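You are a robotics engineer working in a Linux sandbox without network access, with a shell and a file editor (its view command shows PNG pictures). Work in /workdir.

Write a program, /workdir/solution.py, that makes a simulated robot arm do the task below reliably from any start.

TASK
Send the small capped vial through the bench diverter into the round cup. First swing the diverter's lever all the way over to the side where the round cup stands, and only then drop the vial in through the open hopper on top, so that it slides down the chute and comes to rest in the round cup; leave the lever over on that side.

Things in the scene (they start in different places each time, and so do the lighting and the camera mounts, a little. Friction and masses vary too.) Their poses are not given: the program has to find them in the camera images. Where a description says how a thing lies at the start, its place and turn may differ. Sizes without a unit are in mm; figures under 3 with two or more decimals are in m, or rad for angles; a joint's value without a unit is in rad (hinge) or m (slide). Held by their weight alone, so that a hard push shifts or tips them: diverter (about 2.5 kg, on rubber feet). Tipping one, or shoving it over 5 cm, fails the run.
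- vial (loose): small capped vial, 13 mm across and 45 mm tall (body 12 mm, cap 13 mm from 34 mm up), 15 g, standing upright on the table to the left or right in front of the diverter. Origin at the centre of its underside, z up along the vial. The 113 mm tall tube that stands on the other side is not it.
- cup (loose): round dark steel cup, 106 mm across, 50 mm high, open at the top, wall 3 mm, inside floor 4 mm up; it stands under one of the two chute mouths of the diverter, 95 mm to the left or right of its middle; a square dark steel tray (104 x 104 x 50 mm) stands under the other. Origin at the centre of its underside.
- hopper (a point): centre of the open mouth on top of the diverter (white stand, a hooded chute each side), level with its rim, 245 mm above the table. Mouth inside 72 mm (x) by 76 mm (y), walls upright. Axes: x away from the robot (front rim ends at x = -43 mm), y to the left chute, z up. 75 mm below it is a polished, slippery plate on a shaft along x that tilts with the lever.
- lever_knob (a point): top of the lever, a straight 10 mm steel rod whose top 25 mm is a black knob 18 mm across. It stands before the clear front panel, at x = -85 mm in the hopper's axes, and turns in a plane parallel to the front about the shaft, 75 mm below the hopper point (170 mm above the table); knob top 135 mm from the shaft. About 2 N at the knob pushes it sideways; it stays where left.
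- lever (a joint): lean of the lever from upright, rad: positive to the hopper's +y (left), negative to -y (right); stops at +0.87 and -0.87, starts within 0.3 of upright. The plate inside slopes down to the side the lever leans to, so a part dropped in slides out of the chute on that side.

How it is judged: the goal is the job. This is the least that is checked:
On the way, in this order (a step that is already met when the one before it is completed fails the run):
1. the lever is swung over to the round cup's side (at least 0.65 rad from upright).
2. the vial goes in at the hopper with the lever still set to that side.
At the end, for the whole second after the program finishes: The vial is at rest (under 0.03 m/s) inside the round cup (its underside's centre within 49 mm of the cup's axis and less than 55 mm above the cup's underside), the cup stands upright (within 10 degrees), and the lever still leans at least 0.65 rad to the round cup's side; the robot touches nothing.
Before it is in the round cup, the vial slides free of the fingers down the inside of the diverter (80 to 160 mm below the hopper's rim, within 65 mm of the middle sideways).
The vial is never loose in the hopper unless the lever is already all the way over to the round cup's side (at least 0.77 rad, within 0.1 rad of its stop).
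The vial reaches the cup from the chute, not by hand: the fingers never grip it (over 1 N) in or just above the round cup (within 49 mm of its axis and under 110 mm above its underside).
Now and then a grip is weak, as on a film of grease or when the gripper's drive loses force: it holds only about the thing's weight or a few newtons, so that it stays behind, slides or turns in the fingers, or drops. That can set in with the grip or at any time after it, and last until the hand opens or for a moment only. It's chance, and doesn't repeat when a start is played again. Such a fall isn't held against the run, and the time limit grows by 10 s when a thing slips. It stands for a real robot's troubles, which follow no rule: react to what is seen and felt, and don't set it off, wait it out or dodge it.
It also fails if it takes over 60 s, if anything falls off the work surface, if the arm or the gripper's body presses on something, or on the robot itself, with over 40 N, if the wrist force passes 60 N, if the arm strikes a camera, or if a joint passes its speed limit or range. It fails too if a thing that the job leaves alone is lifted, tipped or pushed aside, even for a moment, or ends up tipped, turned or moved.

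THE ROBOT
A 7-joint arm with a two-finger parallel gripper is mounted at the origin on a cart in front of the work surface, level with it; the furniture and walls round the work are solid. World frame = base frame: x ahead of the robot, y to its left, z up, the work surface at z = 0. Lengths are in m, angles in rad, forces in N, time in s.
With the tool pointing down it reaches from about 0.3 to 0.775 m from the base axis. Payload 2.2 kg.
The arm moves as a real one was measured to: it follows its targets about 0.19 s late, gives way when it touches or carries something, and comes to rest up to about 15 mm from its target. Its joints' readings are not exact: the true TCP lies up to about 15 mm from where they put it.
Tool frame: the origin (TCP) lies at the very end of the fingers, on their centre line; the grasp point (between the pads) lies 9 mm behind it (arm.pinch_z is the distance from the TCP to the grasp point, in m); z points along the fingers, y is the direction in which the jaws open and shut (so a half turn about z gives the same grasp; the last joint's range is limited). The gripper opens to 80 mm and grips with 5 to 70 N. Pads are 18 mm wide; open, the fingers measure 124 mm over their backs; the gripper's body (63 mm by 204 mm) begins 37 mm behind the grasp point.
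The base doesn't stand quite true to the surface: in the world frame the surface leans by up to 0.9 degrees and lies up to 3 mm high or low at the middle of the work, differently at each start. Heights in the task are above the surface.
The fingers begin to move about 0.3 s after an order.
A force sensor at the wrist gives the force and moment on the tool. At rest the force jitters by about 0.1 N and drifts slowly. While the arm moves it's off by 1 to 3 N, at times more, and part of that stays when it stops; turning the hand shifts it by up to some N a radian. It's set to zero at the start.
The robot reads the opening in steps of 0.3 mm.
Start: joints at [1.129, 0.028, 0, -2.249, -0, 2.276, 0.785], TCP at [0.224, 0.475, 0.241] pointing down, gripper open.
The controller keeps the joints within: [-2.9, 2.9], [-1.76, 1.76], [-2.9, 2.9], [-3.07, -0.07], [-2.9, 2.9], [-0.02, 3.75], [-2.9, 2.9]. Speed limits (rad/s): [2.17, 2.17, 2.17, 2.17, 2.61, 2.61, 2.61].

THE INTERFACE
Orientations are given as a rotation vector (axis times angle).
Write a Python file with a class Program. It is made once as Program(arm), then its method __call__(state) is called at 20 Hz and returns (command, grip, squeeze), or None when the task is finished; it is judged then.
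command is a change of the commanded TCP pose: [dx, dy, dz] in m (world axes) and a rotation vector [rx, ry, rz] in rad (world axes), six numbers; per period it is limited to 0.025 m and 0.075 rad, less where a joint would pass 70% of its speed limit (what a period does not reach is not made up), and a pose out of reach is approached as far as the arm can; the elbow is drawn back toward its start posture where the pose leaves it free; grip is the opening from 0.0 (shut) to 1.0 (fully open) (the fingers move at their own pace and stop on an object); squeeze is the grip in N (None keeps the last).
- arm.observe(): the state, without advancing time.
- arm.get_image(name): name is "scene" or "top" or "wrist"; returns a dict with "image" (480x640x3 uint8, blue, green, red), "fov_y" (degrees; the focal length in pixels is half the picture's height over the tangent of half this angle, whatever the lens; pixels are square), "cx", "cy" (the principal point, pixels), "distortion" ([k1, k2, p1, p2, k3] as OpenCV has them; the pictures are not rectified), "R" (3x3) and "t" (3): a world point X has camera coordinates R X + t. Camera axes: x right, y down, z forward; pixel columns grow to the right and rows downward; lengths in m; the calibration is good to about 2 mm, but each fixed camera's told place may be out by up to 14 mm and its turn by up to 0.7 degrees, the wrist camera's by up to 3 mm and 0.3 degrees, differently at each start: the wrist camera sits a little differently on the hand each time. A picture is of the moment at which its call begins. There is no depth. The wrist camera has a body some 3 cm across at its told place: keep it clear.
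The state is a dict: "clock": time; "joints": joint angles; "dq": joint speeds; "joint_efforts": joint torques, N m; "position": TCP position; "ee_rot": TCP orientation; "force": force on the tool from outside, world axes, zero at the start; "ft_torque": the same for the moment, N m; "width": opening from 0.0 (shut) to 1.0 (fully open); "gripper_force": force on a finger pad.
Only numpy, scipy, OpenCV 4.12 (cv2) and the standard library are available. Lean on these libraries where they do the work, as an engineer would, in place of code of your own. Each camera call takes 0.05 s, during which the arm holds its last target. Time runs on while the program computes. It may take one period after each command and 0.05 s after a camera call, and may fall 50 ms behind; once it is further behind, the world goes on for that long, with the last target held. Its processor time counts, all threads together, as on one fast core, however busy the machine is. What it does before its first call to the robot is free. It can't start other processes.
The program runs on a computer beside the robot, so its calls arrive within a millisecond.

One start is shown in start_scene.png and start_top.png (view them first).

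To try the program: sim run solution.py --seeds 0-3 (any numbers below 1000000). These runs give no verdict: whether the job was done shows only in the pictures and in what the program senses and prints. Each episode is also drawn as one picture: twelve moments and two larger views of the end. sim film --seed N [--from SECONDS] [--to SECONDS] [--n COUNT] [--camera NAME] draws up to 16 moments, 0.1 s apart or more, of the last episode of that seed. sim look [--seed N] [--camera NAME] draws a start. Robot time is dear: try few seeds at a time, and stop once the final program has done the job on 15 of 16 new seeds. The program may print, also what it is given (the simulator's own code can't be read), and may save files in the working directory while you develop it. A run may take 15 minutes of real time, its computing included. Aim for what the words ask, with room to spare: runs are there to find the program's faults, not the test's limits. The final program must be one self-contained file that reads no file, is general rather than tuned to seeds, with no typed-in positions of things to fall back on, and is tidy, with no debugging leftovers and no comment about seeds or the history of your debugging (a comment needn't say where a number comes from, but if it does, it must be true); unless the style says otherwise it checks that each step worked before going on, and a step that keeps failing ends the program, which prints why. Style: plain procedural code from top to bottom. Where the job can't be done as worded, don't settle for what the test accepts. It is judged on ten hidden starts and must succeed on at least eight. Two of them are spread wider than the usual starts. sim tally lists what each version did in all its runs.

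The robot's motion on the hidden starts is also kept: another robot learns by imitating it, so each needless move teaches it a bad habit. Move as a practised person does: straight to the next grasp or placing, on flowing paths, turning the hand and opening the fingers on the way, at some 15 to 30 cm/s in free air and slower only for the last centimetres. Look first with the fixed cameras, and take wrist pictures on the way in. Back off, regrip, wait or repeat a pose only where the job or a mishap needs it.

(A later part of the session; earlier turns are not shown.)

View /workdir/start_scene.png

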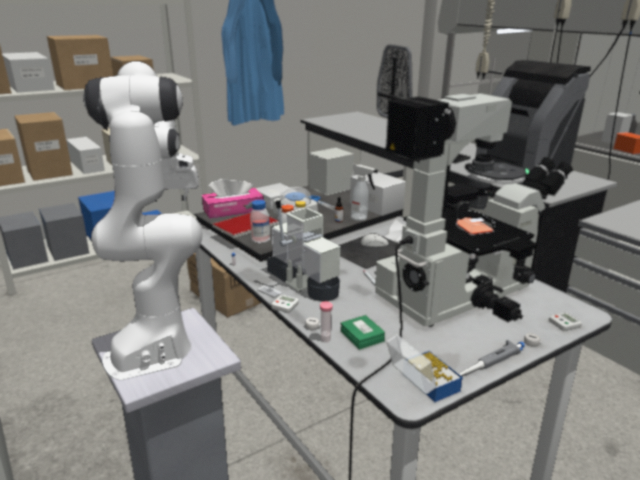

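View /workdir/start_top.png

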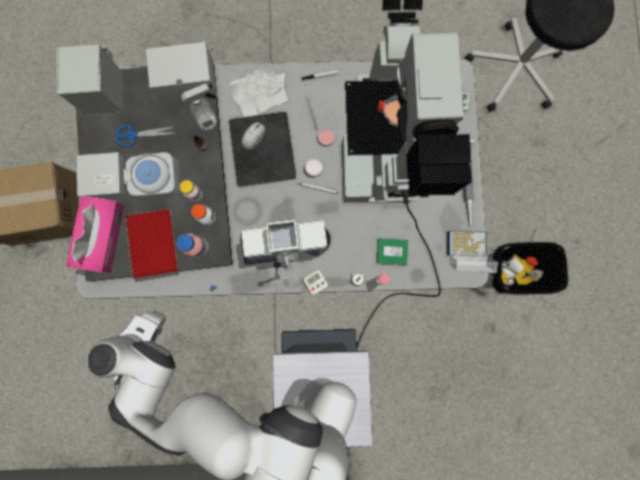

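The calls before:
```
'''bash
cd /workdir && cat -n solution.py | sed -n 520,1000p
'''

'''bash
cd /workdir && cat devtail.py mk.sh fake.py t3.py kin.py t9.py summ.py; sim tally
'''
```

```text
   520	    to_come = sum((1 - step_response(now - when)) * step for when, step in robot.steps)
   521	    shortfall = robot.sent - to_come - hand_pose(robot.state)
   522	    if not touching(robot):
   523	        robot.trim = np.clip(robot.trim + (shortfall - robot.trim) * PERIOD / 0.25, -0.12, 0.12)
   524	    step = target + robot.trim - robot.sent
   525	    step /= max(1, np.linalg.norm(step[:3]) / 0.024, np.linalg.norm(step[3:]) / 0.065)
   526	    turn = attitude(robot.sent + step) * attitude(robot.sent).inv()
   527	    robot.target, robot.sent = target, robot.sent + step
   528	    robot.steps = robot.steps[-25:] + [(robot.arm.observe()["clock"], step)]
   529	    yield np.r_[step[:3], turn.as_rotvec()], robot.gap / OPENING, SQUEEZE
   530	
   531	
   532	def schedule(points):
   533	    """Times and spline parameters for a route whose rows are a hand pose and a speed limit."""
   534	    at = np.linspace(0, 1, 160)
   535	    path = spline_weights(len(points), at) @ points
   536	    steps = np.diff(path, axis=0)
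   537	    length = np.maximum(np.linalg.norm(steps[:, :3], axis=1),
   538	                        np.linalg.norm(steps[:, 3:6], axis=1) * CRUISE / TURN_RATE) + 1e-7
   539	    curvature = np.linalg.norm(np.diff(steps[:, :3] / length[:, None], axis=0), axis=1) / length[1:]
   540	    speed = np.r_[0, np.minimum(path[1:-1, 6], np.sqrt(ACCELERATION / (curvature + 1e-6))), 0]
   541	    for i in range(len(length)):
   542	        speed[i + 1] = min(speed[i + 1], np.sqrt(speed[i] ** 2 + 2 * ACCELERATION * length[i]))
   543	    for i in reversed(range(len(length))):
   544	        speed[i] = min(speed[i], np.sqrt(speed[i + 1] ** 2 + 2 * ACCELERATION * length[i]))
   545	    return np.r_[0, np.cumsum(2 * length / (speed[1:] + speed[:-1]))], at
   546	
   547	
   548	def pace(robot):
   549	    """Share of the planned speed: less while a swung-out elbow and a straight wrist make joints race."""
   550	    elbow, wrist = robot.state["joints"][2], arm_posture(robot.target[None])[1][0]
   551	    return np.clip(1.6 - 0.8 * abs(elbow) / max(abs(np.sin(wrist)), 0.12), 0.12, 1.0)
   552	
   553	
   554	def follow(robot, route, watch):
   555	    """Move along route(), which may change as things are seen better.
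   556	
   557	    watch() is called every period; if it returns True the move is broken off and False returned.
   558	    """
   559	    points = route()
   560	    times, at = schedule(points)
   561	    elapsed, before = 0.0, robot.arm.observe()["clock"] - PERIOD
   562	    while elapsed < times[-1]:
   563	        if watch():
   564	            return False
   565	        points += 0.35 * (route() - points)
   566	        now = robot.arm.observe()["clock"]
   567	        elapsed, before = elapsed + (now - before) * pace(robot), now
   568	        yield from drive(robot, (spline_weights(len(points), np.interp(elapsed, times, at)) @ points)[0, :6])
   569	    return True
   570	
   571	
   572	def move(robot, hands):
   573	    points = control_points([(hand, CRUISE) for hand in hands])
   574	    yield from follow(robot, points.copy, lambda: False)
   575	
   576	
   577	def hold(robot, goal, until, limit):
   578	    """Stay at a hand pose until a condition is met; False if that takes over limit seconds."""
   579	    deadline = robot.state["clock"] + limit
   580	    while not until():
   581	        if robot.state["clock"] > deadline:
   582	            return False
   583	        yield from drive(robot, goal)
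   584	    return True
   585	
   586	
   587	def distance_to(robot, point):
   588	    return np.linalg.norm(robot.state["position"] - point[:3])
   589	
   590	
   591	def jaw_gap(robot):
   592	    return robot.state["width"] * OPENING
   593	
   594	
   595	def holding(robot):
   596	    return 0.007 < jaw_gap(robot) < 0.02
   597	
   598	
   599	def touching(robot):
   600	    return robot.state["force"][2] > 5.0
   601	
   602	
   603	def pressing(robot):
   604	    return np.linalg.norm(robot.state["force"]) > FORCE_LIMIT
   605	
   606	
   607	def picture_due(robot, interval):
   608	    """True at most once in an interval, so that pictures do not hold up a move."""
   609	    if robot.state["clock"] < robot.last_picture + interval:
   610	        return False
   611	    robot.last_picture = robot.state["clock"]
   612	    return True
   613	
   614	
   615	# ---------------------------------------------------------------- the steps
   616	
   617	def cup_side(scene):
   618	    return 1 if scene.cup > 0 else -1
   619	
   620	
   621	def easy_tilt(scene):
   622	    """A tilt that shows the hopper to the wrist camera without folding the arm too far."""
   623	    return np.clip(0.2 + 2 * (scene.diverter[0] - 0.5), 0.15, 0.42)
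   624	
   625	
   626	def pushing_pose(scene, lean):
   627	    """Hand pose whose shut fingers touch the knob when it leans so far toward the cup."""
   628	    radius = LEVER_LENGTH - 0.01 - 0.006 * max(lean, 0)
   629	    y = radius * np.sin(lean) - KNOB_RADIUS * np.cos(lean) - FINGER_THICKNESS
   630	    z = radius * np.cos(lean) + KNOB_RADIUS * max(np.sin(lean), 0)
   631	    point = place(scene.diverter, SHAFT + [0.001, cup_side(scene) * y, z])
   632	    return np.r_[point, scene.diverter[5], easy_tilt(scene), 0]
   633	
   634	
   635	def pushed_lean(robot, scene):
   636	    """The lean toward the cup of a knob that touches the fingers where they are now."""
   637	    _, y, z = unplace(scene.diverter, robot.state["position"]) - SHAFT
   638	    y = cup_side(scene) * y + FINGER_THICKNESS
   639	    return np.arctan2(y, z) + KNOB_RADIUS / np.hypot(y, z)
   640	
   641	
   642	def viewing_pose(scene):
   643	    """A pose from which the wrist camera sees the diverter, its lever and the bench before it."""
   644	    return np.r_[place(scene.diverter, [-0.12, 0, 0.1]), scene.diverter[5], easy_tilt(scene), 0]
   645	
   646	
   647	def shifted(scene, hand, offset):
   648	    """A hand pose moved along the hopper's axes."""
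   649	    return hand + np.r_[place(scene.diverter, offset) - scene.diverter[:3], 0, 0, 0]
   650	
   651	
   652	def study_diverter(robot, scene):
   653	    """Correct the diverter's pose, the cup's side and the lever's lean from a wrist picture."""
   654	    pic = look(robot, "wrist")
   655	    if update_diverter(scene, pic):
   656	        if unplace(scene.diverter, pic.eye)[0] < -0.06:
   657	            scene.cup += 2 * cup_evidence(pic, scene.diverter)
   658	        lean, score = measure_lean(pic, scene.diverter, scene.lean_limit)
   659	        if score > 1.0:
   660	            scene.lean = lean
   661	
   662	
   663	def swing_lever(robot, scene):
   664	    """Come down beside the knob and push it along its arc with the shut fingers.
   665	
   666	    True if a fingertip still feels the knob at the stop.
   667	    """
   668	    start = robot.target
   669	    robot.gap = 0.0
   670	    pad_forces = []
   671	
   672	    def route():
   673	        lean = min(cup_side(scene) * scene.lean, 0.65)
   674	        beside = pushing_pose(scene, lean - 0.18)
   675	        above = shifted(scene, beside, [-0.012, -cup_side(scene) * 0.004, 0.055])
   676	        way_in = above + 0.4 * (start - above)
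   677	        way_in[2] = max(above[2] + 0.02, start[2])
   678	        arc = [(pushing_pose(scene, a), 0.11 if a < 0.7 else 0.06) for a in np.linspace(lean, LEVER_STOP - 0.08, 7)]
   679	        return control_points([(start, CRUISE), (way_in, CRUISE), (above, 0.14), (beside, 0.09), *arc,
   680	                               (pushing_pose(scene, LEVER_STOP + 0.04), 0.025)])
   681	
   682	    def at_stop():
   683	        usual = np.median(pad_forces) if len(pad_forces) > 3 else 1.0
   684	        return pushed_lean(robot, scene) > LEVER_OVER and robot.state["gripper_force"] > 1.25 * usual + 0.08
   685	
   686	    def watch():
   687	        x, y, z = unplace(scene.diverter, robot.state["position"])
   688	        if z > 0.075 and np.hypot(x, y) < 0.21 and picture_due(robot, 0.25):
   689	            study_diverter(robot, scene)
   690	        if robot.state["gripper_force"] > 0.2 and z < 0.06:
   691	            pad_forces.append(robot.state["gripper_force"])
   692	        if pressing(robot) and not at_stop():
   693	            raise Failure("the hand met something hard on its way to the lever's stop")
   694	        return z < 0.04 and at_stop()
   695	
   696	    yield from follow(robot, route, watch)
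   697	    yield from hold(robot, robot.target, lambda: at_stop() or distance_to(robot, robot.target) < 0.002, 0.4)
   698	    scene.lean_limit = LEVER_STOP + 0.1
   699	    over = pushed_lean(robot, scene) > LEVER_OVER and robot.state["gripper_force"] > 0.2
   700	    robot.target = np.r_[robot.state["position"], robot.target[3:]]
   701	    return over
   702	
   703	
   704	def inspect_lever(robot, scene):
   705	    """Back away and look at the lever; True if it is over after all."""
   706	    start, view = robot.target, viewing_pose(scene)
   707	    yield from move(robot, [start, shifted(scene, start, [-0.02, 0, 0.07]), view])
   708	    yield from hold(robot, view, lambda: distance_to(robot, view) < 0.003, 0.6)
   709	    study_diverter(robot, scene)
   710	    return cup_side(scene) * scene.lean > LEVER_OVER
   711	
   712	
   713	def approach_rows(scene, grasp, back, height):
   714	    """The end of a route to the vial: in along the fingers, slowly for the last centimetres."""
   715	    goal = grasp_pose(scene, *grasp)
   716	    care = 1.0 if scene.vial_axis[2] else 0.5
   717	    high = shifted(scene, backed_off(goal, height), [-back, 0, 0])
   718	    if turned_round(goal):
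   719	        high[4] = 0.0  # a big turn is made upright, where the wrist is well bent
   720	    return [(high, CRUISE), (shifted(scene, backed_off(goal, 0.03 + height / 2), [-back / 2, 0, 0]), CRUISE),
   721	            (backed_off(goal, 0.055), 0.16), (backed_off(goal, 0.02), 0.08 * care), (goal, 0.04 * care)]
   722	
   723	
   724	def track_vial(robot, scene):
   725	    """Correct the vial's place from wrist pictures as the hand closes in. True on contact."""
   726	    distance = distance_to(robot, scene.cap)
   727	    if 0.018 < distance < 0.18 and picture_due(robot, 0.25 if distance > 0.06 else 0.15):
   728	        pic = look(robot, "wrist")
   729	        outline = cap_outline(pic, scene.cap, 0.035)
   730	        if outline is not None:
   731	            height = resting_height(scene, scene.cap, scene.vial_axis) if scene.on_bench else scene.cap[2]
   732	            cap, misfit = fit_cap(pic, outline, scene.vial_axis, height, 0.002)
   733	            if misfit < 1.3:
   734	                scene.cap = cap
   735	    return pressing(robot) or touching(robot) and distance < 0.025
   736	
   737	
   738	def leave_lever_for_vial(robot, scene):
   739	    """Lift off the knob and bring the fingers round the vial, opening them on the way."""
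   740	    start, side = robot.target, cup_side(scene)
   741	    lifted = shifted(scene, start, [-0.006, -side * 0.01, 0.018])
   742	    yield from drive(robot, start)
   743	    grasp, room = choose_grasp(scene, start)
   744	    if room < MIN_ROOM:
   745	        raise Failure("there is no room for the hand round the vial")
   746	
   747	    def route(back, height):
   748	        away = shifted(scene, start, [-0.05 - back, -side * 0.008, max(0.018, height - 0.22)])
   749	        return control_points([(start, 0.15), (lifted, CRUISE), (away, CRUISE),
   750	                               *approach_rows(scene, grasp, back, height)])
   751	
   752	    def watch():
   753	        if distance_to(robot, start) > 0.02:
   754	            robot.gap = JAW_GAP
   755	        return track_vial(robot, scene)
   756	
   757	    yield from follow(robot, best_route(scene, route, product((0, 0.025, 0.05), (0.12, 0.18, 0.3))), watch)
   758	
   759	
   760	def grip_vial(robot, scene):
   761	    """Shut the fingers as the hand arrives or meets the bench. Gives the route to the hopper."""
   762	    goal = robot.target
   763	    near = 0.007 if scene.vial_axis[2] else 0.0025
   764	    yield from hold(robot, goal, lambda: distance_to(robot, goal) < near or touching(robot), 1.5)
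   765	    if distance_to(robot, goal) > 0.015:
   766	        raise Failure("the hand does not get to the vial")
   767	    if touching(robot):
   768	        goal = np.r_[goal[:2], robot.state["position"][2] + 0.002, goal[3:]]
   769	    robot.gap = 0.0
   770	    yield from drive(robot, goal)
   771	    route = hopper_route(robot, scene)
   772	    yield from hold(robot, goal, lambda: jaw_gap(robot) < 0.0145, 1.2)
   773	    return route
   774	
   775	
   776	def hopper_route(robot, scene):
   777	    """Up, over the lever and down, until the vial's middle is in the centre of the hopper's mouth."""
   778	    start = robot.target
   779	    middle = scene.cap - (CAP_HEIGHT - VIAL_LENGTH / 2) * scene.vial_axis
   780	    held_at = attitude(start).inv().apply(middle - start[:3])
   781	    heading = scene.diverter[5] + np.pi * turned_round(start)
   782	    tilt = min(start[4], 0.1 if turned_round(start) else 0.45)
   783	
   784	    def route(slant, height, sideways):
   785	        goal = np.r_[place(scene.diverter, 0.005 * UP), heading, tilt, 0]
   786	        goal[:2] -= attitude(goal).apply(held_at)[:2]
   787	        lift = np.r_[-slant * start[:2] / np.linalg.norm(start[:2]), 1, 0, 0, 0]
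   788	        high = start + height * lift
   789	        x, y, _ = unplace(scene.diverter, high[:3])
   790	        front = shifted(scene, goal, [np.clip(x, -0.12, 0.1), sideways * y, 0.075])
   791	        return control_points([(start, 0.15), (start + 0.04 * lift, CRUISE), (high, CRUISE), (front, CRUISE),
   792	                               (shifted(scene, goal, 0.065 * UP), 0.18), (goal, 0.06)])
   793	
   794	    return best_route(scene, route, product((0, 0.2, 0.4, 0.65), (0.11, 0.2, 0.3), (0.4, 0.8)), hanging=0.035)
   795	
   796	
   797	def carry_vial(robot, scene, route):
   798	    """Take the vial to the hopper; False if it is not in the fingers or is lost on the way."""
   799	    start = robot.target
   800	
   801	    def watch():
   802	        x, y, z = unplace(scene.diverter, robot.state["position"])
   803	        if z > 0.04 and np.hypot(x, y) < 0.14 and picture_due(robot, 0.35):
   804	            pic = look(robot, "wrist")
   805	            if update_diverter(scene, pic):
   806	                lean, score = measure_lean(pic, scene.diverter, scene.lean_limit)
   807	                if score > 1.7 and cup_side(scene) * lean < 0.6:
   808	                    raise Failure("the lever is no longer over on the cup's side")
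   809	        if pressing(robot) and distance_to(robot, start) > 0.02:
   810	            raise Failure("the hand met something on its way to the hopper")
   811	        return not holding(robot)
   812	
   813	    if (yield from follow(robot, route, watch)):
   814	        goal = robot.target
   815	        if not (yield from hold(robot, goal, lambda: distance_to(robot, goal) < 0.012, 1.0)):
   816	            raise Failure("the hand does not reach the hopper's mouth")
   817	    return holding(robot)
   818	
   819	
   820	def release_vial(robot, scene):
   821	    """Let go, lift the hand clear, and see that the vial has left the fingers and the hopper."""
   822	    start = robot.target
   823	    robot.gap = 0.03
   824	    if not (yield from hold(robot, start, lambda: jaw_gap(robot) > 0.022, 1.5)):
   825	        raise Failure("the fingers do not open")
   826	    clear = shifted(scene, start, 0.05 * UP)
   827	    yield from move(robot, [start, (start + clear) / 2, clear])
   828	    yield from hold(robot, clear, lambda: distance_to(robot, clear) < 0.012, 0.5)
   829	    pic = look(robot, "wrist")
   830	    mouth = silhouette(pic, place(scene.diverter, box((-0.036, -0.038, 0), (0.036, 0.038, 0.06))))
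   831	    if (pic.blue[mouth] > 0.3).sum() > 60:
   832	        raise Failure("the vial has not gone down the chute")
   833	
   834	
   835	def sight_vial(robot, scene):
   836	    """Where the cap is, roughly, by the wrist camera or else the top one; None if unseen."""
   837	    pic = look(robot, "wrist")
   838	    bench = scene.diverter[2] - RIM_HEIGHT
   839	    sightings = []
   840	    for _, _, mask in blue_patches(pic):
   841	        outline = patch_outline(pic, mask)
   842	        cap, misfit = fit_cap(pic, outline, UP, bench + 0.02, 0.05)
   843	        misfit *= np.linalg.norm(cap - pic.eye) / pic.focal
   844	        x, y, z = unplace(scene.diverter, cap)
   845	        on_hood = abs(x) < 0.06 and abs(y) < 0.15 and abs(z - HOOD_TOP) < 0.05
   846	        labels = any(np.hypot(cap[0] - gx, cap[1] - gy) < radius for gx, gy, _, radius in scene.glassware)
   847	        if misfit < 0.0012 and not labels and (on_hood or abs(cap[2] - bench - 0.02) < 0.06):
   848	            height = scene.diverter[2] + HOOD_TOP + CAP_RADIUS if on_hood else bench + 0.02
   849	            sightings.append((misfit, unproject(pic, outline_centre(outline), height)))
   850	    if sightings:
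   851	        return min(sightings, key=lambda sighting: sighting[0])[1]
   852	    return spot_cap(look(robot, "top"), scene.diverter, 0.02)
   853	
   854	
   855	def travel(robot, scene, ending, options):
   856	    """A route from where the hand is, rising first if it must, that ends with ending(back, height)."""
   857	    start = robot.target
   858	
   859	    def route(rise, back, height):
   860	        first = shifted(scene, start, [-back, 0, rise])
   861	        return control_points([(start, CRUISE), (first, CRUISE), *ending(back, height)])
   862	
   863	    return best_route(scene, route, product((0, 0.06, 0.2), (0, 0.04), options))
   864	
   865	
   866	def find_lost_vial(robot, scene):
   867	    """Bring the wrist camera over a vial that got away and see how it lies. False if it is nowhere."""
   868	    robot.gap = JAW_GAP
   869	    start = robot.target
   870	    yield from hold(robot, start, lambda: jaw_gap(robot) > JAW_GAP - 0.006, 1.0)
   871	    if np.linalg.norm(start[:3] - scene.cap) < 0.05:
   872	        yield from move(robot, [backed_off(start, distance) for distance in (0, 0.03, 0.06)])
   873	        yield from hold(robot, robot.target, lambda: distance_to(robot, robot.target) < 0.005, 0.5)
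   874	    overview = viewing_pose(scene)
   875	    for _ in range(6):
   876	        cap = sight_vial(robot, scene)
   877	        if cap is None:
   878	            if distance_to(robot, overview) < 0.03:
   879	                return False
   880	            view = overview
   881	        else:
   882	            x, y, z = unplace(scene.diverter, cap)
   883	            if z < -0.15 and np.hypot(x, y - cup_side(scene) * CUP_OFFSET) < 0.045:
   884	                return False
   885	            scene.cap, scene.vial_axis = cap, UP
   886	            if distance_to(robot, cap) < 0.17 and (yield from examine_vial(robot, scene)):
   887	                return True
   888	            view = backed_off(grasp_pose(scene, *choose_grasp(scene, robot.target)[0]), 0.1)
   889	
   890	        def ending(back, height):
   891	            return [(shifted(scene, backed_off(view, height), [-back, 0, 0]), CRUISE), (view, CRUISE)]
   892	
   893	        yield from follow(robot, travel(robot, scene, ending, (0, 0.08, 0.22)), lambda: pressing(robot))
   894	        yield from hold(robot, view, lambda: distance_to(robot, view) < 0.008, 0.6)
   895	    raise Failure("the lost vial cannot be seen well enough to be picked up")
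   896	
   897	
   898	def examine_vial(robot, scene):
   899	    """Once the vial has stopped rolling, note its place and posture; False if it is out of view."""
   900	    before = np.full(3, np.inf)
   901	    for _ in range(15):
   902	        pic = look(robot, "wrist")
   903	        outline = cap_outline(pic, scene.cap, 0.05)
   904	        if outline is None:
   905	            return False
   906	        scene.cap = unproject(pic, outline_centre(outline), scene.cap[2])
   907	        if np.linalg.norm(scene.cap - before) < 0.0012:
   908	            scene.cap, scene.vial_axis = vial_posture(pic, outline, scene.cap[2])
   909	            height = resting_height(scene, scene.cap, scene.vial_axis)
   910	            scene.on_bench = scene.cap[2] < height + 0.018
   911	            if scene.on_bench:
   912	                scene.cap = unproject(pic, project(pic, scene.cap), height)
   913	            return True
   914	        before = scene.cap
   915	        yield from hold(robot, robot.target, lambda: False, 0.15)
   916	    return False
   917	
   918	
   919	def return_to_vial(robot, scene):
   920	    grasp, room = choose_grasp(scene, robot.target)
   921	    if room < MIN_ROOM:
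   922	        raise Failure("the vial has fallen where there is no room for the hand")
   923	    route = travel(robot, scene, lambda back, height: approach_rows(scene, grasp, back, height), (0.08, 0.14, 0.3))
   924	    yield from follow(robot, route, lambda: track_vial(robot, scene))
   925	
   926	
   927	def job(robot):
   928	    scene = survey(robot)
   929	
   930	    for _ in range(TRIES):
   931	        if (yield from swing_lever(robot, scene)) or (yield from inspect_lever(robot, scene)):
   932	            break
   933	    else:
   934	        raise Failure("the lever does not go over to its stop")
   935	    scene.lean = cup_side(scene) * LEVER_STOP
   936	
   937	    yield from leave_lever_for_vial(robot, scene)
   938	    for tries_left in reversed(range(TRIES)):
   939	        route = yield from grip_vial(robot, scene)
   940	        if (yield from carry_vial(robot, scene, route)):
   941	            break
   942	        if not tries_left:
   943	            raise Failure("the vial keeps slipping from the fingers")
   944	        print("The vial slipped from the fingers.")
   945	        if not (yield from find_lost_vial(robot, scene)):
   946	            raise Failure("the vial is not on the bench; if it fell into the hopper, the lever was set for the cup")
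   947	        yield from return_to_vial(robot, scene)
   948	
   949	    yield from release_vial(robot, scene)
   950	
   951	
   952	class Program:
   953	    def __init__(self, arm):
   954	        state = arm.observe()
   955	        hand = hand_pose(state)
   956	        self.robot = SimpleNamespace(arm=arm, state=state, target=hand, sent=hand, trim=np.zeros(6), steps=[],
   957	                                     gap=OPENING, last_picture=-np.inf)
   958	        self.commands = job(self.robot)
   959	
   960	    def __call__(self, state):
   961	        self.robot.state = state
   962	        try:
   963	            return next(self.commands, None)
   964	        except Failure as reason:
   965	            print(f"Stopped: {reason}.")
   966	            return None
```

```text

# ---- development logging only
import pickle as _pk, os as _os
_L=dict(states=[],pics=[],scene=[]); _look=look; _survey=survey; _P=Program; _S=[]
np.set_printoptions(precision=4,suppress=True)
class _Arm:
    def __init__(s,a): s.a=a; s.observe=a.observe; s.pinch_z=a.pinch_z
    def get_image(s,n):
        st=s.a.observe(); im=s.a.get_image(n); _L['pics'].append((n,im,st,dict(vars(_S[0])) if _S else None)); return im
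def survey(r):
    s=_survey(r); _S.append(s); return s
def _inspect(robot):
    scene=_S[0]; print('END at',robot.state['clock']); _L['end']=robot.state['clock']
    robot.arm.get_image('top'); robot.arm.get_image('wrist')
    if not INSPECT: return
    a=robot.target; s=cup_side(scene)
    if a[2]<0.27: return
    t=easy_tilt(scene)*.8
    g=np.r_[place(scene.diverter,[-0.17,s*0.2,0.02]),scene.diverter[5],t,0]
    m=np.r_[place(scene.diverter,[-0.08,s*0.0,0.09]),scene.diverter[5],t,0]
    m2=np.r_[place(scene.diverter,[-0.19,s*0.02,0.04]),scene.diverter[5],t,0]
    rows=np.array([(*a,.28),(*m,.28),(*m2,.28),(*g,.28)])
    def w():
        if unplace(scene.diverter,robot.state['position'])[0]<-.14 and picture_due(robot,.2): robot.arm.get_image('wrist')
    yield from follow(robot,rows.copy,w)
    yield from hold(robot,g,lambda:False,.2)
    robot.arm.get_image('wrist')
class Program(_P):
    def __init__(s,arm): super().__init__(_Arm(arm)); s.ins=None
    def __call__(s,st):
        c=None
        if s.ins is None:
            try: c=super().__call__(st)
            except Exception:
                import traceback; print(traceback.format_exc())
            if c is None: s.ins=_inspect(s.robot) if _S else iter(())
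        if s.ins is not None:
            s.robot.state=st; c=next(s.ins,None)
        f=s.commands.gi_yieldfrom
        _L['states'].append((st,s.robot.target,s.robot.sent,s.robot.gap,f.__name__ if f else '',dict(vars(_S[0])) if _S else None))
        if c is None:
            k=0
            while _os.path.exists(f'data/r{k}.pkl'): k+=1
            _pk.dump(_L,open(f'data/r{k}.pkl','wb')); print('log',k)
        return c

_vp=vial_posture; _cg=choose_grasp
def vial_posture(*a):
    r=_vp(*a); print('posture',r); return r
def choose_grasp(*a):
    r=_cg(*a); print('grasp',r,'vial',unplace(a[0].diverter,a[0].cap)); return r

_sw=swing_lever
def swing_lever(r,s):
    o=yield from _sw(r,s); print('lever',o,round(pushed_lean(r,s),3),round(r.state['gripper_force'],2),'cup',round(s.cup,1)); return o
(cat solution.py; echo "INSPECT=${INSPECT:-1}"; cat devtail.py; cat ${1:-/dev/null}) > dev.py
"""offline kinematic dry run of the motion plans on random layouts (no vision)"""
import sys,numpy as np,solution as S,time
from kin import fk,Q0; from t3 import step
from types import SimpleNamespace as NS
from scipy.spatial.transform import Rotation as Ro
S.print=lambda *a:None
def run(seed,verbose=False):
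    g=np.random.default_rng(seed)
    while 1:
        d=np.array([g.uniform(.49,.65),g.uniform(-.04,.13),.245,0,0,g.uniform(-.2,.2)])
        s=g.choice([1,-1]);cap=np.array([g.uniform(.375,.51),s*g.uniform(.08,.36+.1*(s>0)),.0395]);l=S.unplace(d,cap)
        if np.hypot(max(-l[0]-.052,0),max(abs(l[1])-.147,0))>.032 and l[0]<-.055 and abs(l[1])>.08 and not(cap[0]>.42 and cap[1]>.26) and not (cap[0]>.41 and cap[1]<-.17) and cap[1]*s>.08+.09*(s>0): break
    sc=NS(diverter=d,lean=g.uniform(-.3,.3),cup=g.choice([1.,-1.]),cap=cap,vial_axis=S.UP,glassware=[(.51,.39,.195,.038),(.39,-s*g.uniform(.2,.3),.113,.02)],closely_seen=True,lean_limit=.4,on_bench=True)
    lean0=sc.lean
    T=fk(Q0);st=dict(clock=0.,position=T[:3,3],ee_rot=Ro.from_matrix(T[:3,:3]).as_rotvec(),force=np.zeros(3),width=1.,gripper_force=0.,joints=Q0)
    S.survey=lambda r:sc;S.look=lambda r,c:NS(eye=np.zeros(3),blue=np.zeros(1));S.update_diverter=lambda *a:True;S.cup_evidence=lambda *a:0;S.measure_lean=lambda *a:(sc.lean,2);S.cap_outline=lambda *a:None;S.silhouette=lambda *a:np.zeros(1,bool)
    if hasattr(S,'confirm_gone'): S.confirm_gone=lambda *a:None
    P=S.Program(NS(observe=lambda:st));r=P.robot;h0=r.sent.copy();hist=[];q=Q0.copy();Q=[];out={};H=[]
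    while 1:
        prev=r.sent;c=P(dict(st))
        if c is None:break
        ph=P.commands.gi_yieldfrom.__name__
        hist.append((st['clock'],r.sent-prev));st['clock']+=.05
        h=h0+sum(S.step_response(st['clock']-t)*d_ for t,d_ in hist);st['position']=h[:3];st['ee_rot']=S.attitude(h).as_rotvec()
        w=max(c[1],.16 if ph in('grip_vial','carry_vial') else 0);st['width']+=np.clip(w-st['width'],-.06,.06);st['gripper_force']=.8*(st['width']<.17)
        q=step(q,r.sent[:3],S.attitude(r.sent),.055,it=2);Q.append(q);H.append((ph,h));st['joints']=Q[max(0,len(Q)-5)]
    Q=np.array(Q);res=dict(t=st['clock'],q4=Q[:,3].min(),q6=Q[:,5].max(),q5=abs(Q[:,4]).max(),q7=abs(Q[:,6]).max(),dq=abs(np.diff(Q,axis=0)).max()*20,done=float(ph=='release_vial'))
    fp=S.FINGER_POINTS
    for p in('swing_lever','leave_lever_for_vial','carry_vial'):
        h=np.array([x for n,x in H if n==p])
        if not len(h):res[p]=-1;continue
        l=sc.lean
        if p=='swing_lever':
            sc.lean=lean0;S.FINGER_POINTS=fp*[1,.45,1];loc=S.unplace(d,h[:,:3]);k=np.nonzero(loc[:,0]>-.0885)[0][0];h=h[:k]
            h=h[:np.nonzero(h[:,2]>.304)[0][-1]]
        if p=='leave_lever_for_vial': S.FINGER_POINTS=fp*[1,.45,1];h=h[np.linalg.norm(h[:,:3]-h[0,:3],axis=1)>.03]
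        if p=='carry_vial': S.FINGER_POINTS=fp*[1,.65,1];h=h[np.linalg.norm(h[:,:2]-d[:2],axis=1)>.025]
        res[p]=S.clearance(sc,h,.03*(p=='carry_vial')).min()*1000;sc.lean=l;S.FINGER_POINTS=fp
    if verbose:
        for (n,h),q in list(zip(H,Q))[::3]: print(n[:6],h.round(3),q.round(2))
    hub=np.array([(.05*c,y,.05*s_) for c,s_ in S.RING for y in np.linspace(-.05,.125,12)]);m=1
    for (n,h),q in zip(H,Q):
        if n in('swing_lever',):continue
        T5=fk(q,True)[1][4];l=S.unplace(d,hub@T5[:3,:3].T+T5[:3,3])-S.SHAFT;rod=np.array([0,np.sin(sc.lean),np.cos(sc.lean)])
        m=min(m,np.linalg.norm(l-np.clip(l@rod,0,.13)[:,None]*rod,axis=1).min()-.009)
    res['hub']=m*1e3
    gr=[x for n,x in H if n=='grip_vial']
    return res,(d[[0,1,5]],cap[:2],S.unplace(d,cap)[:2],sc.cup,gr[0][3:5] if gr else None)
if __name__=='__main__':
    from multiprocessing import Pool
    R=Pool(4).map(run,range(int(sys.argv[1])))
    for k,sg in dict(t=-1,q4=1,q6=-1,q7=-1,q5=-1,dq=-1,done=1,hub=1,swing_lever=1,leave_lever_for_vial=1,carry_vial=1).items():
        v=np.array([r[0][k] for r in R]);print(k,np.percentile(v,[0,5,50,95,100]).round(2))
        for i in np.argsort(sg*v)[:3]:print('    ',i,v[i].round(2),*R[i][1])
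from kin import *
W=np.array([0,0,1,0,0,0,0.])
def step(q,p,R,ns,lam=float(__import__("os").environ.get("LAM",.02)),it=3,W=W):
    for i in range(it):
        T,Ts=fk(q,True);J=np.array([np.r_[np.cross(t[:3,2],T[:3,3]-t[:3,3]),t[:3,2]] for t in Ts]).T
        e=np.r_[p-T[:3,3],(R*Ro.from_matrix(T[:3,:3]).inv()).as_rotvec()];Ji=J.T@np.linalg.inv(J@J.T+lam**2*np.eye(6))
        q=q+Ji@e+((np.eye(7)-np.linalg.pinv(J)@J)@(W*(Q0-q))*ns if i==0 else 0)
    return q
if __name__=='__main__':
  d,log,ims=pickle.load(open('data/sv0.pkl','rb'));M=np.array([l[0]['joints'] for l in log])
  for W in ([0,0,1,0,0,0,0],[0,1,1,1,1,1,0],[0,1,1,1,1,1,1],[0,1,1,1,0,0,0],[0,0,1,0,1,0,0]):
   for ns in (.02,.035,.05,.075,.1,.2):
    q=Q0.copy();Q=[]
    for st,p,r in log: q=step(q,st['position'],Ro.from_rotvec(st['ee_rot']),ns,W=np.array(W));Q.append(q)
    print(W,ns,np.sqrt(np.mean((np.array(Q)-M)[:,2]**2)).round(3))
from lib import *
from scipy.spatial.transform import Rotation as Ro
DH=[(0,.333,0),(0,0,-1),(0,.316,1),(.0825,0,1),(-.0825,.384,-1),(0,0,1),(.088,0,1)]
def fk(q,all=False):
    T=np.eye(4);Ts=[]
    for (a,d,al),t in zip(DH,q):
        al*=np.pi/2;c,s,ca,sa=np.cos(t),np.sin(t),np.cos(al),np.sin(al)
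        T=T@np.array([[c,-s,0,a],[s*ca,c*ca,-sa,-sa*d],[s*sa,c*sa,ca,ca*d],[0,0,0,1]]);Ts.append(T)
    E=np.eye(4);E[:3,:3]=Ro.from_euler('z',-np.pi/4).as_matrix();E[2,3]=.107+.1034+.0088
    return (T@E,Ts) if all else T@E
Q0=np.array([1.129,.028,0,-2.249,0,2.276,.785])
def ori(yaw,tilt): return Ro.from_euler('z',yaw)*Ro.from_euler('y',-tilt)*Ro.from_euler('x',np.pi)
def ik(p,R,q=None):
    q=Q0.copy() if q is None else q.copy()
    for i in range(150):
        T,Ts=fk(q,True);J=np.array([np.r_[np.cross(t[:3,2],T[:3,3]-t[:3,3]),t[:3,2]] for t in Ts]).T
        e=np.r_[p-T[:3,3],(R*Ro.from_matrix(T[:3,:3]).inv()).as_rotvec()];Ji=np.linalg.pinv(J)
        dq=Ji@e+(np.eye(7)-Ji@J)@(Q0-q)*NS; q+=dq*min(1,.1/(abs(dq).max()+1e-9))
    return q
NS=.1
if __name__=='__main__':
    d,log,ims=pickle.load(open('data/sv0.pkl','rb'))
    for c,st in ims[1::2]: print(st['joints'],fk(st['joints'])[:3,3]-st['position'],ik(st['position'],Ro.from_rotvec(st['ee_rot'])))
    for x,y in[(.38,-.15),(.38,.2),(.38,.35),(.38,-.35),(.43,-.13),(.45,.2),(.5,.2)]:
        for t in(.2,.35,.5,.7):
            a=ik(np.array([x,y,.027]),ori(0,t));b=ik(np.array([x-.13*np.tan(t),y,.157]),ori(0,t));print(x,y,t,a.round(2),b.round(2))
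    from scipy.optimize import least_squares
    t=np.array([l[0]['clock'] for l in log]);P=np.array([l[0]['position'] for l in log]);C=np.array([l[1] for l in log])
    tt=np.arange(0,t[-1],.005);U=C[np.clip(np.searchsorted(t,tt,'right')-1,0,None)]
    def f(x):
        w,z,dl=x;p=U[0].copy();v=0*p;o=[]
        Ud=np.stack([np.interp(tt-dl,tt,U[:,k]) for k in range(3)],1)
        for u in Ud: v=v+.005*(w*w*(u-p)-2*z*w*v);p=p+.005*v;o.append(p)
        o=np.array(o);return (np.stack([np.interp(t,tt,o[:,k]) for k in range(3)],1)-P)[2:].ravel()
    r=least_squares(f,[10,.8,.03]);print(r.x,r.fun.std(),abs(r.fun).max())
from show import *
import glob
d=pickle.load(open('data/start0.pkl','rb'));rows=[];V=[]
for f in sorted(glob.glob('tops/*.png')):
    c=dict(d['top']);c['image']=cv2.imread(f);r=NS(arm=NS(get_image=lambda n:c))
    try: sc=S.survey(r)
    except S.Failure as e: print(f,e);continue
    p=pic(c);share=S.fit_diverter(p,sc.diverter,sc.diverter,[.1,.1,.001,.001,.001,1])[1];l0=sc.lean
    b=[g for g in sc.glassware if g[2]>.15 and g[0]<.62 and abs(g[1])<.5];t=[g for g in sc.glassware if g[2]<.15 and g[0]<.47 and abs(g[1])<.45]
    sc.lean=.87*S.cup_side(sc);g,room=S.choose_grasp(sc,np.array([0,0,0,sc.diverter[5],S.easy_tilt(sc),0]))
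    rows.append((room,f,S.unplace(sc.diverter,sc.cap)[:2],sc.cap[:2],g,round(sc.cup,2),round(share,2),round(l0,2),len(b),len(t)));V.append([*sc.diverter[[0,1,5]],*sc.cap[:2],share,abs(sc.cup),len(b),len(t)])
for r in sorted(rows,key=lambda r:r[0])[:12]:print(round(r[0],3),*r[1:])
print(np.percentile(V,[0,2,10,50,90,100],axis=0));print([(r[1],r[5]) for r in rows if abs(r[5])<.15],[(r[1],r[8:]) for r in rows if r[8:]!=(1,1)])
from show import *
for k in sys.argv[1:]:
    L=load(k);St=[x for x in L['states'] if x[0]['clock']<=L['end']];ph=[x[4] for x in St]
    t={}
    for x in St:t.setdefault(x[4],x[0]['clock'])
    i=ph.index('carry_vial') if 'carry_vial' in ph else -1;st,tg,sent,_,_,sc=St[i]
    Q=np.array([x[0]['joints'] for x in St]);F=[np.linalg.norm(x[0]['force']) for x in St]
    held=[]
    for n,im,s_,c in L['pics']:
        if n=='wrist' and .13<s_['width']<.18 and s_['gripper_force']>0 and s_['clock']>t.get('carry_vial',99):
            p=pic(im);R=S.Rotation.from_rotvec(s_['ee_rot']);g=s_['position']+R.apply([0,0,-.012]);ol=S.cap_outline(p,g,.03)
            if ol is not None: held=(S.outline_centre(ol)-S.project(p,g)).round(0)
    print(k,{a[:5]:round(b,1) for a,b in t.items()},'grip err',((st['position']-tg[:3])*1e3).round(1),'held px',held,'trim',(abs(np.array([x[2]-x[1] for x in St]))[:,:3].max()*1e3).round(),'q4',Q[:,3].min().round(2),'q5',abs(Q[:,4]).max().round(2),'q6',Q[:,5].max().round(2),'q7',abs(Q[:,6]).max().round(2),'F',round(max(F),1))
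version 1, cap.py: 2 runs, on seeds 0-1; peak wrist force 0 N, highest fall 0 mm, largest shift of a thing to be left alone 0 mm
version 2, survey.py: 1 runs, on seeds 3; peak wrist force 1 N, highest fall 0 mm, largest shift of a thing to be left alone 0 mm
version 3, dev.py: 1 runs, on seeds 3; peak wrist force 3 N, highest fall 99 mm, largest shift of a thing to be left alone 0 mm
version 4, dev.py: 1 runs, on seeds 16; peak wrist force 3 N, highest fall 108 mm, largest shift of a thing to be left alone 0 mm
version 5, dev.py: 1 runs, on seeds 4; peak wrist force 2 N, highest fall 56 mm, largest shift of a thing to be left alone 0 mm
version 6, dev.py: 2 runs, on seeds 6,16; peak wrist force 3 N, highest fall 101 mm, largest shift of a thing to be left alone 0 mm
version 7, dev.py: 1 runs, on seeds 4; peak wrist force 28 N, highest fall 148 mm, largest shift of a thing to be left alone 0 mm
version 8, dev.py: 4 runs, on seeds 100,179,210,212; peak wrist force 22 N, highest fall 101 mm, largest shift of a thing to be left alone 1 mm
version 9, dev.py: 5 runs, on seeds 0,2,11,100,210; peak wrist force 42 N, highest fall 130 mm, largest shift of a thing to be left alone 0 mm
The program as it stands hasn't run.
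```

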